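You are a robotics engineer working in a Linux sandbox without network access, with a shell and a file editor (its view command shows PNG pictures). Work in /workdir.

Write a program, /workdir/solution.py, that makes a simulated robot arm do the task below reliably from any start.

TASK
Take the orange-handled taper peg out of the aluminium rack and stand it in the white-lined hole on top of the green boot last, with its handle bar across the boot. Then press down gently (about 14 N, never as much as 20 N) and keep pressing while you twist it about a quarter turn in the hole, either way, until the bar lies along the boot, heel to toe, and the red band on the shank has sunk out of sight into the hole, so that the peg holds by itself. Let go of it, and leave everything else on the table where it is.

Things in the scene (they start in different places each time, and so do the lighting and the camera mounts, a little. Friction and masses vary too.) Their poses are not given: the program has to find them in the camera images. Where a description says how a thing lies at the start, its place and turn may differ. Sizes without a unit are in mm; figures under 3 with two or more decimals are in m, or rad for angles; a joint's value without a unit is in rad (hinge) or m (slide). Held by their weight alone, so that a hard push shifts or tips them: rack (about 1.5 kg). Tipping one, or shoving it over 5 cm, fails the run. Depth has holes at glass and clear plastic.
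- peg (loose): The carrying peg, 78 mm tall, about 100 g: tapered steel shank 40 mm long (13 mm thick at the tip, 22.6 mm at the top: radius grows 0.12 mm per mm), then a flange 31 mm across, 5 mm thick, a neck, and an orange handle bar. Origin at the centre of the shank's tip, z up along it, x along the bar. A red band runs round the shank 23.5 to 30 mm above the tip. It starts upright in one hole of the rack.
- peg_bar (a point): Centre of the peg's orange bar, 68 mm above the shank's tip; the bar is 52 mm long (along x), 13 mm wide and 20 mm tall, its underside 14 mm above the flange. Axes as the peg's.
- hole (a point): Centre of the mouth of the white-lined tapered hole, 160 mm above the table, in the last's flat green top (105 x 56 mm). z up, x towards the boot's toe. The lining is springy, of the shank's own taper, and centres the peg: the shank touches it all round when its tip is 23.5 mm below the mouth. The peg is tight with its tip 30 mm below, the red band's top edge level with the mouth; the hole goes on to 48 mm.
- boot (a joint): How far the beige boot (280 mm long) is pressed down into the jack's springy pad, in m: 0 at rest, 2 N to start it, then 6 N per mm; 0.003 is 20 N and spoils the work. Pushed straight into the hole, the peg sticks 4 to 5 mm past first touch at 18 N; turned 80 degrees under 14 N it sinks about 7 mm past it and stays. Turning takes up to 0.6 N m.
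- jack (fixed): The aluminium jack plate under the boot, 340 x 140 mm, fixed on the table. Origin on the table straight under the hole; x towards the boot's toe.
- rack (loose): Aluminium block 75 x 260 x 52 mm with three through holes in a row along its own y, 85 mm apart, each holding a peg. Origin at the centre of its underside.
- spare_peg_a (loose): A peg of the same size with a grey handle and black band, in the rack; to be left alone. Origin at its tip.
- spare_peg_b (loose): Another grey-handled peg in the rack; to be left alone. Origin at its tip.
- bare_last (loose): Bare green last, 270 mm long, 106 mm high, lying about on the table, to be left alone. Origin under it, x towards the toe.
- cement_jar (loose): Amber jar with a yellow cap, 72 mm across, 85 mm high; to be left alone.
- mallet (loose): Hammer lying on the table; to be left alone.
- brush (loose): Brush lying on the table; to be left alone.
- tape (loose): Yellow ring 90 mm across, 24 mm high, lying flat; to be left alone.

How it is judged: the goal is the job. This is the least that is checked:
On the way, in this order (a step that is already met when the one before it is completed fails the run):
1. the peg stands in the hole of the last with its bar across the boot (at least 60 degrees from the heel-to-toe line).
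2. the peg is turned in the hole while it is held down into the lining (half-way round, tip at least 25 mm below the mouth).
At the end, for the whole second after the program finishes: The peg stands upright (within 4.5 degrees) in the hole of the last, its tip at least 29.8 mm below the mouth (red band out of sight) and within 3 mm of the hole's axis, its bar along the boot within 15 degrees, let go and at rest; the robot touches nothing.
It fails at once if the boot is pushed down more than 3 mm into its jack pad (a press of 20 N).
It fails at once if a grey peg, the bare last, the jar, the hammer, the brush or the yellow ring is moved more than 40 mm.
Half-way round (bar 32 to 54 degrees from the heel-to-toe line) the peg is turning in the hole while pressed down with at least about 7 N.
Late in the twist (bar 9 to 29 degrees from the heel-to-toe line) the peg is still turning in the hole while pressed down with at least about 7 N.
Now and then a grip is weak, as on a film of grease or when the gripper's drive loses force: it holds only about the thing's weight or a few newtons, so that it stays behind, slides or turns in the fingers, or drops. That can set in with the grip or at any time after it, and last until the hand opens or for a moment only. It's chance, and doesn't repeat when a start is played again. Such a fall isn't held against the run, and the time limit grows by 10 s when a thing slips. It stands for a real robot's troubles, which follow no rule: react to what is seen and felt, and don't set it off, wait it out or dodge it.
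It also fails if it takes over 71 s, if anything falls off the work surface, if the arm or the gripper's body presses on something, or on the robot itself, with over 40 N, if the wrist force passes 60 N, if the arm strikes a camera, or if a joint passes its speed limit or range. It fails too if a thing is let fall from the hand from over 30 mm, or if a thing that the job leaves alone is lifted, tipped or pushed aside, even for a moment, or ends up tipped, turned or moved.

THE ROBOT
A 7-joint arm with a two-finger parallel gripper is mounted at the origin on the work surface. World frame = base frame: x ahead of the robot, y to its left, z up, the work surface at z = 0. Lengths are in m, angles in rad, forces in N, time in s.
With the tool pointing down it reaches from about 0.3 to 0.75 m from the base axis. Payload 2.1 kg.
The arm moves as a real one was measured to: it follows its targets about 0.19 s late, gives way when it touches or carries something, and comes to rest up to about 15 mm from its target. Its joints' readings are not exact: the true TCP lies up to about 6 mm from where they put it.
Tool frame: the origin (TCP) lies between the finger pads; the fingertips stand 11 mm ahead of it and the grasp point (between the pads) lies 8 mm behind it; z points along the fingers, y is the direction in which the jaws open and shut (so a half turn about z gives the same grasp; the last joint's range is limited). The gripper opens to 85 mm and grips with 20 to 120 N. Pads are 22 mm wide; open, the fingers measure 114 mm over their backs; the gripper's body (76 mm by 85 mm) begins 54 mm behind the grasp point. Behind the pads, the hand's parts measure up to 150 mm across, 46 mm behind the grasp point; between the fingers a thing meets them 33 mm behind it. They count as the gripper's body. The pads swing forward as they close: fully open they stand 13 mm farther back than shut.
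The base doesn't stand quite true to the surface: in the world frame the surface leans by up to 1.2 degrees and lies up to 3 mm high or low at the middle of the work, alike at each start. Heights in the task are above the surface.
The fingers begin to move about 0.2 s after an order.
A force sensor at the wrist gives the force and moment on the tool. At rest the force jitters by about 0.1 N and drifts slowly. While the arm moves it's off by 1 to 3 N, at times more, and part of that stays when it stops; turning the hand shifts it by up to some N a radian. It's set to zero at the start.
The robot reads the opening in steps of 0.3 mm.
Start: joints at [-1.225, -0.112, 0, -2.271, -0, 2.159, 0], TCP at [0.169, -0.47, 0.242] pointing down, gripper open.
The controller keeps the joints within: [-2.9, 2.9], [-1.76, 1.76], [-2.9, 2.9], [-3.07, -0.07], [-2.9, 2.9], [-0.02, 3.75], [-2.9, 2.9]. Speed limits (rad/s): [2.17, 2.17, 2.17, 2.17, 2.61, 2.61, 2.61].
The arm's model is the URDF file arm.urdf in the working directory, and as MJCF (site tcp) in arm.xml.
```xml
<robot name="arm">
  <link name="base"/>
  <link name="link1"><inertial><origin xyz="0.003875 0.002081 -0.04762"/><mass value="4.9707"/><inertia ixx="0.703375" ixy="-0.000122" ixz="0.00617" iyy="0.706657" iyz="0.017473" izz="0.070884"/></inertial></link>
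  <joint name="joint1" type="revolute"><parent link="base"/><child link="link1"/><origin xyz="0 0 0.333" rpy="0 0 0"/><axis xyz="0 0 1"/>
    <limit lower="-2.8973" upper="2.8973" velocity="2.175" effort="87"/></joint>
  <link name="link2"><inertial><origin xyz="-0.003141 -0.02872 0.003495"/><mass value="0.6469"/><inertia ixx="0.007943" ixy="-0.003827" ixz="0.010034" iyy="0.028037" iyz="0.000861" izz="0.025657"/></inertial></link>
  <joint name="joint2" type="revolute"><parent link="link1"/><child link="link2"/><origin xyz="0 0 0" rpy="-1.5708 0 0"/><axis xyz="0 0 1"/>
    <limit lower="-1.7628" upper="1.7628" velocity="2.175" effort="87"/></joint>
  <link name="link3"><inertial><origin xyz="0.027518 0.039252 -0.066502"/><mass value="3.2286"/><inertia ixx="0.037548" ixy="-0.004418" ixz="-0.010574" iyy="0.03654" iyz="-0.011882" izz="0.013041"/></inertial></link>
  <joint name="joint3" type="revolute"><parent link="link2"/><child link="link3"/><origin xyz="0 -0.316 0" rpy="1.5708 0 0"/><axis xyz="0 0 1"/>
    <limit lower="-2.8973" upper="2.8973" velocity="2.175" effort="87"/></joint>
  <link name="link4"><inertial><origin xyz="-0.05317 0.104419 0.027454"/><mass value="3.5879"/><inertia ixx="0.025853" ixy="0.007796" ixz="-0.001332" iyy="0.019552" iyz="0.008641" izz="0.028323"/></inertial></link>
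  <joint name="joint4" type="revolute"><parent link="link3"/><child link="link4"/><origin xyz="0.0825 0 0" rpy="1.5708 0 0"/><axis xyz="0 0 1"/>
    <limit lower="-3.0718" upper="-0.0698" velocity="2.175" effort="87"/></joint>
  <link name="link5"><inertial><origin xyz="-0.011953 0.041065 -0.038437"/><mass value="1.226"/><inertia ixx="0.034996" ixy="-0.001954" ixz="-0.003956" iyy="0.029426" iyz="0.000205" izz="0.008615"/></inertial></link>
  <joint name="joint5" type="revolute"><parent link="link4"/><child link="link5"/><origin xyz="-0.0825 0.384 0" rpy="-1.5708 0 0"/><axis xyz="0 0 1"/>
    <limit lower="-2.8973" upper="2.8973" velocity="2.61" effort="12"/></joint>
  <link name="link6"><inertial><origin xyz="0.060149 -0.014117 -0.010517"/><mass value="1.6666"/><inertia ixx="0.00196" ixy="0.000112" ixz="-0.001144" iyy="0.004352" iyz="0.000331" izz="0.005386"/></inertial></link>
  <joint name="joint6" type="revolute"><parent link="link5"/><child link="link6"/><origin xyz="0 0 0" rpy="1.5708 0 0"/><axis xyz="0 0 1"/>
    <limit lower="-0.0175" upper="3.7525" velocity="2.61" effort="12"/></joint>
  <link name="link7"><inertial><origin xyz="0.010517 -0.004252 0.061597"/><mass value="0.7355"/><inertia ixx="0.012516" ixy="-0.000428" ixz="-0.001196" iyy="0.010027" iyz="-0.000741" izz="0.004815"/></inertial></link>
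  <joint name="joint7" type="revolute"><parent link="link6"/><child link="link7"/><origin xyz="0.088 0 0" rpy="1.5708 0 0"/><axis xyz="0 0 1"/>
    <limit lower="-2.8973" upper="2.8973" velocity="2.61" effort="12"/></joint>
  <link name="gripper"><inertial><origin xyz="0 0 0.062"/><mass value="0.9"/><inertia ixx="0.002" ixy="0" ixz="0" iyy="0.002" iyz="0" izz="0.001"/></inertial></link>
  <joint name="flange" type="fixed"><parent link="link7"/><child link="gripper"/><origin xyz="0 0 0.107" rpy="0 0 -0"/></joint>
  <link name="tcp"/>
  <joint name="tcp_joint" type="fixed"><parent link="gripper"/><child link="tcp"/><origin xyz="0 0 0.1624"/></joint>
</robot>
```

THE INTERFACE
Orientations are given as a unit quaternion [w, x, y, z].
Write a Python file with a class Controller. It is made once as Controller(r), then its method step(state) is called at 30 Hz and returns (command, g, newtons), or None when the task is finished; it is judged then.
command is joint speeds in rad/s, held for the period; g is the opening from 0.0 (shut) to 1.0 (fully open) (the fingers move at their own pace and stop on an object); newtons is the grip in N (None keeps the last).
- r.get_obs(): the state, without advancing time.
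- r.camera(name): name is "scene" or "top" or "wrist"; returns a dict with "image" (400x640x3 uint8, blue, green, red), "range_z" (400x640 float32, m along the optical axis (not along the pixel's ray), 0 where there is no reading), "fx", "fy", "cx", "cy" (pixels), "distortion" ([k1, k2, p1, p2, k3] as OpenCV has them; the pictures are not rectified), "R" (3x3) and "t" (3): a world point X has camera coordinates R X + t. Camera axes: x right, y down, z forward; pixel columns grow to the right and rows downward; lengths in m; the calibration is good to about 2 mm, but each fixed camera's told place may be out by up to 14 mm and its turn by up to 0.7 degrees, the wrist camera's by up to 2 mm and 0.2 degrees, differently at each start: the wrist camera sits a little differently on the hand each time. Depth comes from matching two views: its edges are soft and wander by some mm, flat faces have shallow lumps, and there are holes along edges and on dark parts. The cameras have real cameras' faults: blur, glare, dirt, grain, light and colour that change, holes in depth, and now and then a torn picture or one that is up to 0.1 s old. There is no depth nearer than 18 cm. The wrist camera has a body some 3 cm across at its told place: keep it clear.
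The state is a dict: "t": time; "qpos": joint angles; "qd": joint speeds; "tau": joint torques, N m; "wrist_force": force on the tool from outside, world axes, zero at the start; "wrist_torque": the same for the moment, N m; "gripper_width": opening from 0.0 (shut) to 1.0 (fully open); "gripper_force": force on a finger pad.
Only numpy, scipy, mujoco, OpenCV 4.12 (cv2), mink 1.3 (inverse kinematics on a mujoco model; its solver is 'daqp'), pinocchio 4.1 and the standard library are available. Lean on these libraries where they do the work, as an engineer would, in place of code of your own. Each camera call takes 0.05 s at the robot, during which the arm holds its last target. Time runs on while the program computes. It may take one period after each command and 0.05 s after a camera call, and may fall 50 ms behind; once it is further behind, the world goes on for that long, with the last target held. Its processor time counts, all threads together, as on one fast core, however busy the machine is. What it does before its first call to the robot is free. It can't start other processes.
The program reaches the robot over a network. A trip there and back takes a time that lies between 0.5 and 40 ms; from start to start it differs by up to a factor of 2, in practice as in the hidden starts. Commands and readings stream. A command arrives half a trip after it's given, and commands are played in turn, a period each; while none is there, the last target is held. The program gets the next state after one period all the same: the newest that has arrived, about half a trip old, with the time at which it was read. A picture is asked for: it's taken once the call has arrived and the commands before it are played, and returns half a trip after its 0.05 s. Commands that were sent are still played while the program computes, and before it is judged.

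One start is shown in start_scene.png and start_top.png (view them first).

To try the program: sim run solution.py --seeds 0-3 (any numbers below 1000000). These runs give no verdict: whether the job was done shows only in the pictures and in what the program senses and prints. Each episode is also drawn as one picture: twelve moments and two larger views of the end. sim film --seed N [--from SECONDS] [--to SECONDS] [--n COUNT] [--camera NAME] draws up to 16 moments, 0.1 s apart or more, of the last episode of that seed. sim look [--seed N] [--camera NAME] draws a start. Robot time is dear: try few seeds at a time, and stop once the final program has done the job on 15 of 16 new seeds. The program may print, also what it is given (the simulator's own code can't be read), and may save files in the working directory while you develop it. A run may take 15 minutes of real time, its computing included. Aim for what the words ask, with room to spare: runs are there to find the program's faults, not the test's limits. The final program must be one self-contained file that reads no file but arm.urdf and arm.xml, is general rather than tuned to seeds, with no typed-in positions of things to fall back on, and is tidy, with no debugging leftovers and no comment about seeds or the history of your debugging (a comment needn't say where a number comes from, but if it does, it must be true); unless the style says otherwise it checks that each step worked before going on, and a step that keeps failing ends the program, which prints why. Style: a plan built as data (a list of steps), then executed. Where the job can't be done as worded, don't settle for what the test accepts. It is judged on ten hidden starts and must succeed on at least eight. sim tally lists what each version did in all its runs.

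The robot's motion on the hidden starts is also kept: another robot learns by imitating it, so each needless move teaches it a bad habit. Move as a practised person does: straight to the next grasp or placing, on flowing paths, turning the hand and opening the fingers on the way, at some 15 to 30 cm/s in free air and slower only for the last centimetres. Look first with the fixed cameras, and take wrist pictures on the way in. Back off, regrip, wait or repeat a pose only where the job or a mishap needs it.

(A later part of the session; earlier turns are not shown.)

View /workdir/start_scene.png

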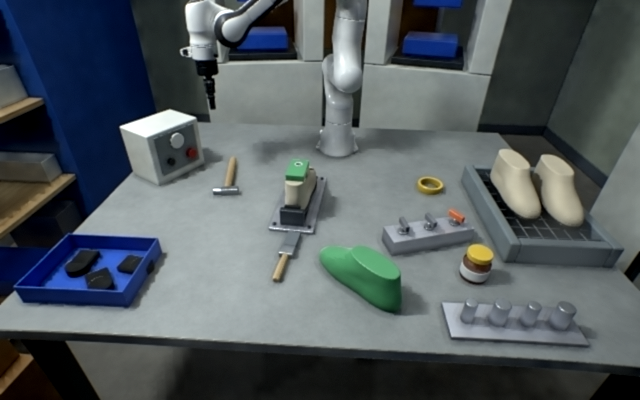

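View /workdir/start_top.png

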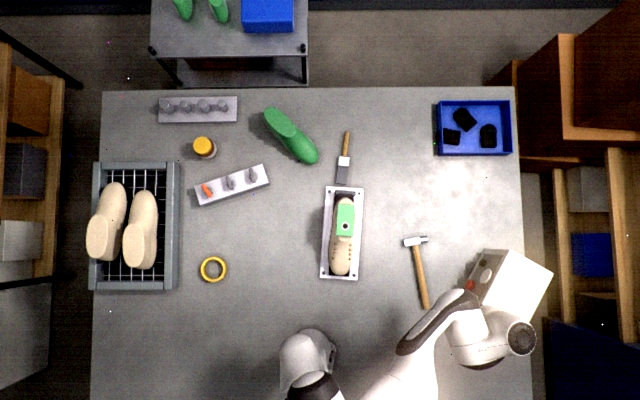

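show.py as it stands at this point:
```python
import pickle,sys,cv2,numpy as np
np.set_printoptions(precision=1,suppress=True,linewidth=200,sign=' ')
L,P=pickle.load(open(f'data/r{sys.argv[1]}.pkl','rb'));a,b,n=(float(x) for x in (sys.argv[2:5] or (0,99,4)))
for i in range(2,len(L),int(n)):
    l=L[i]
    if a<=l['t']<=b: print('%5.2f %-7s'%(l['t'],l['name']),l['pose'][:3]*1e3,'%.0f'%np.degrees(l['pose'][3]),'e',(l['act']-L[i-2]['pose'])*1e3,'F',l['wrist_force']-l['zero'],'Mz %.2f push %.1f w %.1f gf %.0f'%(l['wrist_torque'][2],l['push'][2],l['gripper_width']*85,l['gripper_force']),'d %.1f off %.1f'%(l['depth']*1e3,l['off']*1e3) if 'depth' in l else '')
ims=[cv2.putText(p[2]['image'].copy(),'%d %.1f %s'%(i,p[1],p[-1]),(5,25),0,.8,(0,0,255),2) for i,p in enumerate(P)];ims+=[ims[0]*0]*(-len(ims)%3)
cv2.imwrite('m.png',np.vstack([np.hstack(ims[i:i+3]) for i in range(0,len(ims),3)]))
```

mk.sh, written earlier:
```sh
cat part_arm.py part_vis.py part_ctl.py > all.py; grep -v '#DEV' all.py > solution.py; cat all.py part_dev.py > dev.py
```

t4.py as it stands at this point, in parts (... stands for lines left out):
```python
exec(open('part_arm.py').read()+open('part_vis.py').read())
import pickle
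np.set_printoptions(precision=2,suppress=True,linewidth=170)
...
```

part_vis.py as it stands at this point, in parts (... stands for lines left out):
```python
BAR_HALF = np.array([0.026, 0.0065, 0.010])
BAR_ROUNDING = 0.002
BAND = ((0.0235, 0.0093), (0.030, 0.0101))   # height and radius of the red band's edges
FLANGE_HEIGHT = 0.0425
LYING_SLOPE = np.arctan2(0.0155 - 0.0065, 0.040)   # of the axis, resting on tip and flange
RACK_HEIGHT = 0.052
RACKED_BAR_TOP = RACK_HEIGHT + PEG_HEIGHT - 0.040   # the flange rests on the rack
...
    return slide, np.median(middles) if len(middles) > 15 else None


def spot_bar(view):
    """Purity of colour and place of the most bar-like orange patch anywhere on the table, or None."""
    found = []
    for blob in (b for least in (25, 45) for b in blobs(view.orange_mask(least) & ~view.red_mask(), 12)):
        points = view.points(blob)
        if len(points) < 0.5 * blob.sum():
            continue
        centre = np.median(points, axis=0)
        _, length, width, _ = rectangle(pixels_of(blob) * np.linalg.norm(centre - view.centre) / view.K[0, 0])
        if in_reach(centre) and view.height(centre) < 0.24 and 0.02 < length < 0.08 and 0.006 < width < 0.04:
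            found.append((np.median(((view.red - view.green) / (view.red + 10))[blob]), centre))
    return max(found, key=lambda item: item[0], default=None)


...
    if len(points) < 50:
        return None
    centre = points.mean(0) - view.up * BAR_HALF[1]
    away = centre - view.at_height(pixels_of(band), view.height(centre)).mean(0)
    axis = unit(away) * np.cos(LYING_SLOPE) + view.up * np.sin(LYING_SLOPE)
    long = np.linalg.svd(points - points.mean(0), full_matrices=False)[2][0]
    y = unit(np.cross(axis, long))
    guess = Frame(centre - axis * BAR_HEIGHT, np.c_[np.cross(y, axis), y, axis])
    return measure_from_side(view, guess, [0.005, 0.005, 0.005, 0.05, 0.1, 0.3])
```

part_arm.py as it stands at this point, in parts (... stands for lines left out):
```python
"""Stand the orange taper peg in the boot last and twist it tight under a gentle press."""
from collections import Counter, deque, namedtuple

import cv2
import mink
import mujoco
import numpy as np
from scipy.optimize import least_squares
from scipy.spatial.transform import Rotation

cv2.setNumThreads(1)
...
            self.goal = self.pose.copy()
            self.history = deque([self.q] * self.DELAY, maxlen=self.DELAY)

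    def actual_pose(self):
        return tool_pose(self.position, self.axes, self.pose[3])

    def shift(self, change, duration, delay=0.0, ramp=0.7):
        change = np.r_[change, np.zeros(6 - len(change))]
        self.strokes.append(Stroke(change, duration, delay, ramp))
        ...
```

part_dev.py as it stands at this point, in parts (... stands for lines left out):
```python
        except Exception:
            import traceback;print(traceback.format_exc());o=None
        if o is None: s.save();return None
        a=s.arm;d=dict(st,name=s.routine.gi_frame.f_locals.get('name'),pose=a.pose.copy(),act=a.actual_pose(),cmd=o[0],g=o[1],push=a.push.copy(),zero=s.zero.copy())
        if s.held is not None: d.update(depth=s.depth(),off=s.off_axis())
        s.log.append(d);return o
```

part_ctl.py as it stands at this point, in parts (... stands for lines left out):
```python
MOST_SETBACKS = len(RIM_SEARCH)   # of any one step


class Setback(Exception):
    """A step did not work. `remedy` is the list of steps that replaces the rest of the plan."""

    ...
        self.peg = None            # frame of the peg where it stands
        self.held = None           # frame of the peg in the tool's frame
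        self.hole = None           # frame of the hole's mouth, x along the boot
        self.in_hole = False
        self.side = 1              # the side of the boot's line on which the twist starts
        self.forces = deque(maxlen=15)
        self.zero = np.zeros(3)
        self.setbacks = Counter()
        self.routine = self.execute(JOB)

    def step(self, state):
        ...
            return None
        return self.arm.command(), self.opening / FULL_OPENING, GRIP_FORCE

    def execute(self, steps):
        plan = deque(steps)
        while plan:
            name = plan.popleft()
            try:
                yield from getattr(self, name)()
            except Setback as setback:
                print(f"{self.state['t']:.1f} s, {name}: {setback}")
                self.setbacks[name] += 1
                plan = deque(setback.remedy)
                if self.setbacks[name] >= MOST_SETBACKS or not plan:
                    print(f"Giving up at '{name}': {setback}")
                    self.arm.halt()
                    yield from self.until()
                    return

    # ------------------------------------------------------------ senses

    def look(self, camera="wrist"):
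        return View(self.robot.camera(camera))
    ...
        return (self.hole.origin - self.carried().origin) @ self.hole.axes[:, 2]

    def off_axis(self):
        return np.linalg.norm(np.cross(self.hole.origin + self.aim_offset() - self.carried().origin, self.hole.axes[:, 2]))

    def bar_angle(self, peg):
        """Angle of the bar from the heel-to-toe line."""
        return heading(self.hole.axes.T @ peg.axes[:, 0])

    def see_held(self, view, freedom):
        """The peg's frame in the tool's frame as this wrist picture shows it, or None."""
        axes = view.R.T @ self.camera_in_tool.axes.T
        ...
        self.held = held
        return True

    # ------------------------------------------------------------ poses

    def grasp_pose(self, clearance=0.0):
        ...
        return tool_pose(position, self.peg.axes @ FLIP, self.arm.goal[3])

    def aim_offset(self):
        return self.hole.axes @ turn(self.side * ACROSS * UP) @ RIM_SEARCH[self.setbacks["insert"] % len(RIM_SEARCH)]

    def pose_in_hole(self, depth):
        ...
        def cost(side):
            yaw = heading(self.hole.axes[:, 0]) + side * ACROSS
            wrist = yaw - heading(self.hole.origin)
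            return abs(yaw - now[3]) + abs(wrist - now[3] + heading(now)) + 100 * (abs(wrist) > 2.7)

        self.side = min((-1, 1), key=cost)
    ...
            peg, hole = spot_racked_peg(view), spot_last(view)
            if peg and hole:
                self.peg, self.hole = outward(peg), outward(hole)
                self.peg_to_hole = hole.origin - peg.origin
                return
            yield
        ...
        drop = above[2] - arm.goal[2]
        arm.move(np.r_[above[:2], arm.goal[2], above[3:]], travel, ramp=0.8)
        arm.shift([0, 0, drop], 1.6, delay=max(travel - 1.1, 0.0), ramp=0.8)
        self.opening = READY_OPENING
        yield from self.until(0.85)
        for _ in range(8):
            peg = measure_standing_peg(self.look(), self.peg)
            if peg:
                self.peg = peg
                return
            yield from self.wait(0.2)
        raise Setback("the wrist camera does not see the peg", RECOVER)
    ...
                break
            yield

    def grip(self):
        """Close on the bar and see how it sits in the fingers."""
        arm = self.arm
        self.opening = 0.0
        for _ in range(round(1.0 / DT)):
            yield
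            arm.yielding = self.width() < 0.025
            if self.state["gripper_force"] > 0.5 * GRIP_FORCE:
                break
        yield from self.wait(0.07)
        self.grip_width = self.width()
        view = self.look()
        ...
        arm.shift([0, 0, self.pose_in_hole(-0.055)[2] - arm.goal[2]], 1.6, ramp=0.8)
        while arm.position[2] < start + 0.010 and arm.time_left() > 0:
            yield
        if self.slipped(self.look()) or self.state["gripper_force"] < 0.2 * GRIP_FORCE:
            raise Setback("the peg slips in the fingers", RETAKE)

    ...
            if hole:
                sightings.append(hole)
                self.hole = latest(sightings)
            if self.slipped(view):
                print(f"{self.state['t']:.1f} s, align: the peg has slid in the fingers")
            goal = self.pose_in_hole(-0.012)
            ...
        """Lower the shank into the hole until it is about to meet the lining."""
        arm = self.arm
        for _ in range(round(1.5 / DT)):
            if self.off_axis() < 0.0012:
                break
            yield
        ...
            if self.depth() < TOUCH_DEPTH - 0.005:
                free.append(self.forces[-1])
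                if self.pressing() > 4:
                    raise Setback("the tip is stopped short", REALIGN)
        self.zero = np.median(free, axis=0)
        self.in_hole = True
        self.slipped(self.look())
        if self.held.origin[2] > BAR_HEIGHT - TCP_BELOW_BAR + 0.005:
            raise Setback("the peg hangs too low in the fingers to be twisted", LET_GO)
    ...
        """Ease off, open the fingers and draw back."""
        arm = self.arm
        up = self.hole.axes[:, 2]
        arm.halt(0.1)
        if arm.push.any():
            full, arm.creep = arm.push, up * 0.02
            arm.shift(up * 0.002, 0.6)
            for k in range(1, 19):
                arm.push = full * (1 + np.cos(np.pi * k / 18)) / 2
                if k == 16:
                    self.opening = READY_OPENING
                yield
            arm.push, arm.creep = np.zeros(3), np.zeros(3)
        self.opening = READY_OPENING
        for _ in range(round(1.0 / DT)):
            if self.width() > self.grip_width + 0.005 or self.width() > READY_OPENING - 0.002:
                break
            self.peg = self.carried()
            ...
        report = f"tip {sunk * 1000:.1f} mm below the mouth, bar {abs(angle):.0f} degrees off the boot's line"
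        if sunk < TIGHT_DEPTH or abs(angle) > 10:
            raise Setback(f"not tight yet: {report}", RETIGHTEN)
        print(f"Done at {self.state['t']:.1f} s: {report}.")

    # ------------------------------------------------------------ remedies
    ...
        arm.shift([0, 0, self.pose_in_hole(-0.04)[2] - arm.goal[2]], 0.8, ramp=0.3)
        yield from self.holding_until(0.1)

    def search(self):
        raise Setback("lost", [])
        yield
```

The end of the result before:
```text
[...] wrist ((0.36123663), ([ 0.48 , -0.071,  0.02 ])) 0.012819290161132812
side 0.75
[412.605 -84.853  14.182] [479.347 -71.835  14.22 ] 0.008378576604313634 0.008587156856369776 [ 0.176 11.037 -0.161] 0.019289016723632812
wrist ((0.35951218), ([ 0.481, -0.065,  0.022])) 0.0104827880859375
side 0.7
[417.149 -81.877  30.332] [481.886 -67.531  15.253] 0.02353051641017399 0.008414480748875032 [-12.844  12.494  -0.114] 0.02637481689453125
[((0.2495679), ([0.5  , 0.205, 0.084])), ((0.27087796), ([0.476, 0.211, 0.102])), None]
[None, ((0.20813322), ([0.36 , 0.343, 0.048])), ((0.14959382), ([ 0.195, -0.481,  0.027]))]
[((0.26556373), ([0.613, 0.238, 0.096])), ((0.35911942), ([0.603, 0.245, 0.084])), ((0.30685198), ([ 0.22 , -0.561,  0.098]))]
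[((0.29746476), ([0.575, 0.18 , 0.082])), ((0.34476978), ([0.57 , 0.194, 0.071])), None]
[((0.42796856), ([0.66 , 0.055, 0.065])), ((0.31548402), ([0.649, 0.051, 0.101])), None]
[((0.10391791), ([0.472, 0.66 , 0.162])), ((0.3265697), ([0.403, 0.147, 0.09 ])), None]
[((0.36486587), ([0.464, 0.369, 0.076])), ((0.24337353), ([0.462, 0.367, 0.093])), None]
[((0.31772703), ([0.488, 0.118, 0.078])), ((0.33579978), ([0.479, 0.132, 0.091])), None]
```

```bash
cd /workdir; python - <<'E'
s=open('part_vis.py').read()
s=s.replace("LYING_SLOPE = np.arctan2(0.0155 - 0.0065, 0.040)   # of the axis, resting on tip and flange","LYING_SLOPE = np.radians(-14)                # a fallen peg rests on flange and bar, its tip in the air")
s=s.replace("view.at_height(pixels_of(band), view.height(centre)).mean(0)\n","view.at_height(pixels_of(band), view.height(centre) + 0.017).mean(0)\n    away -= view.up * (away @ view.up)\n")
s=s.replace("[0.005, 0.005, 0.005, 0.05, 0.1, 0.3]","[0.005, 0.005, 0.005, 0.03, 0.1, 0.3]")
s=s.replace("FLANGE_HEIGHT = 0.0425\n","FLANGE_HEIGHT = 0.0425                       # its middle\n")
s=s.replace('''def spot_bar(view):
    """Purity of colour and place of the most bar-like orange patch anywhere on the table, or None."""
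    found = []
    for blob in (b for least in (25, 45) for b in blobs(view.orange_mask(least) & ~view.red_mask(), 12)):''','''def spot_bar(view):
    """Place of the purest orange patch of about the bar's size anywhere on the table, or None."""
    found = []
    not_red = cv2.dilate(np.uint8(view.red_mask()), np.ones((3, 3))) == 0
    for blob in (b for least in (25, 45) for b in blobs(view.orange_mask(least) & not_red, 12)):''')
s=s.replace('''        if in_reach(centre) and view.height(centre) < 0.24 and 0.02 < length < 0.08 and 0.006 < width < 0.04:
            found.append((np.median(((view.red - view.green) / (view.red + 10))[blob]), centre))
    return max(found, key=lambda item: item[0], default=None)''','''        purity = np.median(((view.red - view.green) / (view.red + 10))[blob])
        sized = 0.02 < length < 0.08 and 0.006 < width < 0.04
        if sized and purity > 0.2 and in_reach(centre) and view.height(centre) < 0.24:
            found.append((purity, centre))
    return max(found, key=lambda item: item[0])[1] if found else None''')
s+='''

class Clutter:
    """Everything that stands on the table in some views, bar the peg, taken as solid down to the table."""

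    def __init__(self, views, peg):
        points = np.vstack([v.cloud[(v.height(v.cloud) > 0.008) & (v.height(v.cloud) < 0.22)] for v in views])
        local = (points - peg.origin) @ peg.axes
        radius = np.where(local[:, 2] > 0.05, 0.034, 0.02)
        on_peg = (np.hypot(local[:, 0], local[:, 1]) < radius) & (np.abs(local[:, 2] - 0.04) < 0.048)
        self.points = points[~on_peg]
        self.tree = cKDTree(self.points[:, :2])

    def clearance(self, pose, opening):
        """How far the hand in this pose stays above the clutter, up to 2 cm."""
        half = opening / 2
        parts = [((-0.012, 0.012), (half + 0.002, half + 0.008), (0.008, -0.012)),    # pads
                 ((-0.015, 0.015), (half + 0.015,), (-0.03,)),                        # fingers
                 ((-0.019, 0.019), (0.03, half + 0.033), (-0.054,)),                  # knuckles
                 ((-0.038, 0.0, 0.038), (0.0, 0.043), (-0.062, -0.1, -0.14)),         # body
                 ((-0.096, -0.07), (0.018,), (-0.118,)),                              # camera
                 ((-0.055, 0.0, 0.055), (0.0, 0.055), (-0.18, -0.23, -0.28))]         # wrist
        hand = np.array([(x, side * y, z) for part in parts for x, y, z in product(*part) for side in (1, -1)])
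        hand = pose[:3] + hand @ tool_axes(pose).T
        below = self.tree.query_ball_point(hand[:, :2], np.where(hand[:, 2] < 0.04, 0.007, 0.018))
        return min([0.02] + [p[2] - self.points[near, 2].max() for p, near in zip(hand, below) if near])

    def open_spot(self):
        """The place in easy reach with the most room round it and beyond it."""
        places = np.array([[r * np.cos(a), r * np.sin(a)]
                           for r in np.arange(0.34, 0.52, 0.02) for a in np.arange(-0.7, 0.9, 0.04)])
        beyond = places * (1 + 0.07 / np.linalg.norm(places, axis=1, keepdims=True))
        return places[np.argmax(np.minimum(self.tree.query(places)[0], self.tree.query(beyond)[0]))]
'''
open('part_vis.py','w').write(s)

s=open('part_arm.py').read()
s=s.replace("import Counter, deque, namedtuple\n","import Counter, deque, namedtuple\nfrom itertools import product\n").replace("from scipy.spatial.transform","from scipy.spatial import cKDTree\nfrom scipy.spatial.transform")
s=s.replace('''    def actual_pose(self):
        return tool_pose(self.position, self.axes, self.pose[3])

''','')
open('part_arm.py','w').write(s)
s=open('part_dev.py').read().replace("a.actual_pose()","tool_pose(a.position,a.axes,a.pose[3])")
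open('part_dev.py','w').write(s)

s=open('part_ctl.py').read()
def rep(a,b):
    global s
    assert a in s,a
    s=s.replace(a,b)
def between(a,b,new):
    global s
    i=s.index(a);j=s.index(b,i) if b else len(s);s=s[:i]+new+s[j:]
between("FETCH = [","class Setback",'''WRIST_RANGE = 2.6          # of the hand's yaw from the arm's bearing
SIDE_LEAN = np.radians(52)   # of the hand that takes a fallen peg by its bar's ends

# The plan, and the plans that take over from it after a mishap. Each name is a method of Controller.
FETCH = ["reach", "descend", "grip", "lift"]
PLACE = ["carry", "align", "insert"]
TIGHTEN = ["press", "twist", "release", "inspect"]
JOB = ["survey"] + FETCH + PLACE + TIGHTEN
RETAKE = ["put_back"] + FETCH + PLACE + TIGHTEN
REALIGN = ["back_off", "align", "insert"] + TIGHTEN
LET_GO = ["release", "inspect"]
RETIGHTEN = ["descend", "grip"] + TIGHTEN
RECOVER = ["search"]
MOVE_FALLEN = ["pinch_fallen", "lay_in_open", "search"]
STAND_FALLEN = ["take_fallen"] + PLACE
CHANGE_GRIP = ["release", "reach"] + RETIGHTEN
MOST_TRIES = 6             # of any one step


''')
between("    def execute","    # ------------------------------------------------------------ senses",'''    def execute(self, steps):
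        """Run the steps in turn. A step may return, or fail with, a list that replaces the rest."""
        plan, tries, trouble = deque(steps), Counter(), None
        while plan and tries[plan[0]] < MOST_TRIES:
            name = plan.popleft()
            tries[name] += 1
            try:
                plan = deque((yield from getattr(self, name)()) or plan)
            except Setback as setback:
                trouble = f"{name}: {setback}"
                print(f"{self.state['t']:.1f} s, {trouble}")
                plan = deque(setback.remedy)
        if not self.done:
            print(f"Giving up. The last trouble was at {trouble}")
            self.arm.halt()
            yield from self.until()

''')
rep("        self.setbacks = Counter()\n","        self.done = False\n")
rep("        self.in_hole = False\n","        self.in_hole = False\n        self.sideways = False      # the peg is held by its bar's ends, after a fall\n        self.rim_hits = 0\n")
rep('RIM_SEARCH[self.setbacks["insert"] % len(RIM_SEARCH)]','RIM_SEARCH[self.rim_hits % len(RIM_SEARCH)]')
rep('''                    raise Setback("the tip is stopped''','''                    self.rim_hits += 1
                    raise Setback("the tip is stopped''')
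rep("abs(wrist) > 2.7","abs(wrist) > WRIST_RANGE")
rep('''        return np.linalg.norm(np.cross(self.hole.origin + self.aim_offset() - self.carried().origin, self.hole.axes[:, 2]))
''','''        miss = self.hole.origin + self.aim_offset() - self.carried().origin
        return np.linalg.norm(np.cross(miss, self.hole.axes[:, 2]))
''')
between("    def see_held","    # ------------------------------------------------------------ poses",'''    def close_fingers(self):
        """Shut the fingers and take a picture, from which the camera's place on the hand is known."""
        arm = self.arm
        self.opening = 0.0
        for _ in range(round(1.0 / DT)):
            yield
            if self.state["gripper_force"] > 0.5 * GRIP_FORCE:
                break
        arm.yielding = True
        yield from self.wait(0.07)
        self.grip_width = self.width()
        view = self.look()
        self.camera_in_tool = Frame(arm.axes.T @ (view.centre - arm.position), arm.axes.T @ view.R.T)
        self.held = Frame(arm.axes.T @ (self.peg.origin - arm.position), arm.axes.T @ self.peg.axes)
        return view

    def check_grip(self, least, most, remedy):
        force = self.state["gripper_force"]
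        if not least < self.grip_width < most or force < 0.5 * GRIP_FORCE:
            raise Setback(f"a poor grip, {self.grip_width * 1000:.0f} mm wide with {force:.0f} N", remedy)

    def watch_held(self, view):
        """Bring the peg's place in the fingers up to date from a wrist picture. True if it has slid."""
        axes = view.R.T @ self.camera_in_tool.axes.T
        position = view.centre - axes @ self.camera_in_tool.origin
        expected = Frame(position + axes @ self.held.origin, axes @ self.held.axes)
        if self.sideways:
            peg = measure_from_side(view, expected, [0.003, 0.002, 0.002, 0.04, 0.04, 0.1]) or expected
            self.held = Frame(axes.T @ (peg.origin - position), axes.T @ peg.axes)
            print("held", (self.held.origin * 1e3).round(1), self.held.axes[:, 2].round(3))  #DEV
            return False
        slide, aside = measure_held_bar(view, expected)
        print("held", slide and round(slide * 1e3, 1), aside and round(aside * 1e3, 1))  #DEV
        slid = slide is not None and slide > 0.003
        change = [0.0, np.clip(aside or 0.0, -0.002, 0.002), -slide if slid else 0.0]
        self.held = Frame(self.held.origin + self.held.axes @ change, self.held.axes)
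        return slid

    def come_down(self, pose, duration):
        """Move down to a pose, stopping early if the hand meets something."""
        arm = self.arm
        arm.move(pose, duration)
        resting = self.forces[-1][2]
        while arm.time_left() > 0:
            yield
            if min(force[2] for force in list(self.forces)[-2:]) > resting + 6:
                arm.halt(0.05)
                yield from self.until()

''')
between("    def grip(self)","    def lift",'''    def grip(self):
        """Close on the bar and see how it sits in the fingers."""
        view = yield from self.close_fingers()
        # The pads centre the bar and square it up; only its pitch is kept.
        self.held = Frame(self.held.origin * [1, 0, 1], FLIP @ turn([0, self.held.axes[0, 2], 0]))
        self.sideways = False
        self.check_grip(0.0095, 0.0155, LET_GO if self.in_hole else RETAKE)
        self.watch_held(view)

''')
rep("self.slipped(self.look()) or self.state","self.watch_held(self.look()) or self.state")
rep("if self.slipped(view):","if self.watch_held(view):")
s=s.replace("self.slipped(","self.watch_held(")
rep("self.off_axis() < 0.0012","self.off_axis() < 0.0018")
rep('''        self.in_hole = True
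''','''        self.in_hole, self.rim_hits = True, 0
        if self.sideways:
            return CHANGE_GRIP
''')
rep('''                self.peg_to_hole = hole''','''                self.overview, self.peg_to_hole = view, hole''')
rep('''= view, hole.origin''','''= view, hole.origin''')
rep('''        arm.halt(0.1)
        if arm.push.any():''','''        clear = max(READY_OPENING, self.grip_width + 0.02)
        arm.halt(0.1)
        if arm.push.any():''')
rep('''                if k == 16:
                    self.opening = READY_OPENING''','''                if k == 16:
                    self.opening = clear''')
rep('''        self.opening = READY_OPENING
        for _ in range(round(1.0 / DT)):
            if self.width() > self.grip_width + 0.005 or self.width() > READY_OPENING - 0.002:
                break
            self.peg = self.carried()
            yield
''','''        self.opening, self.peg = clear, self.carried()
        for _ in range(round(1.0 / DT)):
            yield
            if self.width() > self.grip_width + 0.005:
                break
''')
rep('''        print(f"Done at''','''        self.done = True
        print(f"Done at''')
between("    def search(self)",None,'''    def fly(self, pose):
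        self.arm.move(pose, max(self.travel_time(pose), abs(pose[2] - self.arm.goal[2]) / CRUISE + 0.8), ramp=0.8)
        yield from self.until()

    def search(self):
        """Find a lost peg, look at it from above and choose how to go on."""
        arm = self.arm
        arm.halt()
        arm.yielding, self.in_hole, self.opening = False, False, 0.07
        yield from self.wait(0.5)
        if arm.goal[2] < 0.23:
            yield from self.fly(np.r_[arm.goal[:2], 0.25, arm.goal[3:]])
        for camera in ("wrist", "scene", "top"):
            place = spot_bar(self.look(camera))
            if place is not None:
                break
            yield
        else:
            # The arm may hide the peg: draw it in towards the base.
            yield from self.fly(np.r_[unit(arm.goal[:2]) * 0.33, 0.35, heading(arm.goal), 0, 0])
            raise Setback("the peg is not to be seen", RECOVER)
        yaw = heading(place) + np.clip(arm.goal[3] - heading(place), -1.6, 1.6)
        ahead = 0.02 * np.array([np.cos(yaw), np.sin(yaw)])
        yield from self.fly(np.r_[place[:2] + ahead, max(0.24, place[2] + 0.07), yaw, 0, 0])

        view = self.look()
        place = spot_bar(view)
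        if place is None:
            raise Setback("the wrist camera does not see the peg", RECOVER)
        standing = Frame(place - view.up * PEG_HEIGHT, upright(yaw, view.up))
        if view.height(place) > LAST_HEIGHT + 0.035 and np.linalg.norm((place - self.hole.origin)[:2]) < 0.015:
            self.peg, self.in_hole = Frame(standing.origin, self.hole.axes @ turn(self.side * np.pi / 3 * UP)), True
            return ["reach"] + RETIGHTEN
        if abs(view.height(place) - RACKED_BAR_TOP) < 0.007:
            self.peg = outward(measure_standing_peg(view, standing) or standing)
            return FETCH + PLACE + TIGHTEN
        peg = measure_lying_peg(view, place)
        if peg is None:
            raise Setback("it is not clear how the peg lies", RECOVER)
        self.peg, self.up = peg, view.up
        self.nearby, self.clutter = Clutter([view], peg), Clutter([view, self.overview], peg)
        handy = abs(self.handle_bearing()) < 1.2 and np.hypot(*place[:2]) < 0.56
        print("lying", peg.origin, peg.axes[:, 2], self.handle_bearing(), self.clutter.clearance(self.ends_pose(), 0.07))  #DEV
        return STAND_FALLEN if handy and self.clutter.clearance(self.ends_pose(), 0.07) > 0.008 else MOVE_FALLEN

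    def handle_bearing(self):
        """Direction of the lying peg's handle, counted from straight away from the robot."""
        return wrap(heading(self.peg.axes[:, 2]) - heading(self.peg.origin), 2 * np.pi)

    def lying_axes(self):
        """Level axes with x towards the lying peg's handle."""
        return upright(heading(self.peg.axes[:, 2]), self.up)

    def ends_pose(self, back=0.0):
        """Pose with the pads on the ends of the lying peg's bar, the hand leaning out over the handle."""
        level = self.lying_axes()
        axes = level @ turn([0, SIDE_LEAN, 0]) @ FLIP
        position = bar_centre(self.peg) + level @ [-0.004, 0, 0.0065] - axes[:, 2] * back
        return tool_pose(position, axes, heading(position))

    def pinch_pose(self, half_turn, roll, back=0.0):
        """Pose with the pads on the rim of the lying peg's flange, the hand rolled about the peg."""
        level = self.lying_axes()
        axes = level @ turn([roll, 0, 0]) @ turn(half_turn * UP) @ FLIP
        flange = self.peg.origin + self.peg.axes[:, 2] * FLANGE_HEIGHT
        position = flange - level[:, 0] * 0.004 - axes[:, 2] * (0.016 * abs(roll) + back)
        return tool_pose(position, axes, heading(position))

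    def close_in_on_fallen(self, pose_at):
        """Come down on the lying peg along the fingers, with a last look on the way."""
        arm = self.arm
        near = pose_at(0.06)
        yield from self.fly(np.r_[pose_at(0.12)[:2], arm.goal[2], near[3:]])
        arm.move(near, 1.3)
        yield from self.until()
        self.peg = measure_from_side(self.look(), self.peg, [0.004, 0.004, 0.004, 0.03, 0.05, 0.1]) or self.peg
        arm.move(pose_at(0.06), 0.5)
        yield from self.come_down(pose_at(0.0), 1.6)

    def pinch_fallen(self):
        """Take a peg that lies awkwardly by its flange, from the side that has the most room."""
        bearing = self.handle_bearing()
        half_turn = np.pi if abs(bearing) > np.pi / 2 else 0.0
        self.opening = 0.042
        room, roll = max((self.nearby.clearance(self.pinch_pose(half_turn, roll), self.opening) - 0.01 * abs(roll), roll)
                         for roll in (0.0, -0.18, 0.18, -0.36, 0.36))
        print("pinch", room, roll)  #DEV
        if room < -0.008:
            raise Setback("there is no room for the hand round the fallen peg", [])
        yield from self.close_in_on_fallen(lambda back: self.pinch_pose(half_turn, roll, back))
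        yield from self.close_fingers()
        self.check_grip(0.015, 0.036, RECOVER)

    def lay_in_open(self):
        """Lay the pinched peg down in the open, its handle away from the robot."""
        arm = self.arm
        spot, start = self.clutter.open_spot(), arm.goal.copy()
        bearing = self.handle_bearing()
        swing = heading(spot) - heading(self.peg.origin) + np.clip(bearing, -0.8, 0.8) - bearing
        over_table = self.overview.height(start[:3]) - self.overview.height(self.peg.origin) + LYING_TIP_HEIGHT
        position = np.r_[spot, start[2] + self.overview.height(start[:3]) - self.overview.height(np.r_[spot, start[2]])]
        down = tool_pose(position, turn(swing * UP) @ tool_axes(start), heading(spot))
        high = np.r_[down[:2], 0.22, down[3:]]
        arm.yielding = False
        arm.shift(np.r_[-tool_axes(start)[:2, 2] * 0.1, high[2] - start[2]], 1.5)
        arm.move(high, self.travel_time(high), delay=1.0, ramp=0.8)
        yield from self.holding_until(0.3)
        arm.move(down + [0, 0, 0.025, 0, 0, 0], 1.4)
        yield from self.holding_until(0.3)
        yield from self.come_down(down, 1.1)

    def take_fallen(self):
        """Take the lying peg by its bar's ends, so that the hand can stand it up, and lift it."""
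        arm = self.arm
        self.opening = 0.07
        yield from self.close_in_on_fallen(self.ends_pose)
        view = yield from self.close_fingers()
        self.sideways = True
        self.check_grip(0.046, 0.058, RECOVER)
        self.watch_held(view)
        if abs(self.pose_in_hole(0.0)[3] - heading(self.hole.origin)) > np.pi / 2:
            self.held = Frame(self.held.origin, self.held.axes @ turn(np.pi * UP))
        arm.yielding = False
        arm.shift([0, 0, self.pose_in_hole(-0.055)[2] - arm.goal[2]], 1.8, ramp=0.8)
        yield from self.holding_until(0.8)
''')
rep("        over_table = self.overview.height(start[:3]) - self.overview.height(self.peg.origin) + LYING_TIP_HEIGHT\n","")
rep("position = np.r_[spot, start[2] + self.overview.height(start[:3]) - self.overview.height(np.r_[spot, start[2]])]","position = np.r_[spot, start[2] - (spot - start[:2]) @ self.up[:2]]")
open('part_ctl.py','w').write(s)
E
cat > exp.py <<'E'

_B2=Controller
class Controller(_B2):
    dropped=False
    def carry(s):
        for k,_ in enumerate(super().carry()):
            if not s.dropped:
                if k==DROP: s.opening=.016
                if k==DROP+8: s.opening=0;s.dropped=True
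            yield
E
sh mk.sh; (cat dev.py exp.py; echo DROP=32) > dev2.py; sim run dev2.py --seeds 8 | tee o.txt;  python show.py 946661 5.5 5.5 3
```

View /workdir/m.png

```text
seed 8: ran (18.02 s)
  peaks (forces smoothed over 0.04 s; joint_speed as a share of its limit): {'wrist_N': 2.86, 'joint_speed': 0.29}
  printed:
    peg [587.9  63.5  20.6]
    peg [587.9  64.4  20.4]
    held -0.3 -0.1
    held 0.3 -0.1
    7.5 s, carry: the peg has left the fingers
    9.2 s, search: it is not clear how the peg lies
    10.6 s, search: it is not clear how the peg lies
    12.1 s, search: it is not clear how the peg lies
    13.5 s, search: it is not clear how the peg lies
    14.9 s, search: it is not clear how the peg lies
    16.4 s, search: it is not clear how the peg lies
    Giving up. The last trouble was at search: it is not clear how the peg lies
    log 946661
seed 8 drawn, picture: /workdir/pics/film_26_8.png
1 run
```

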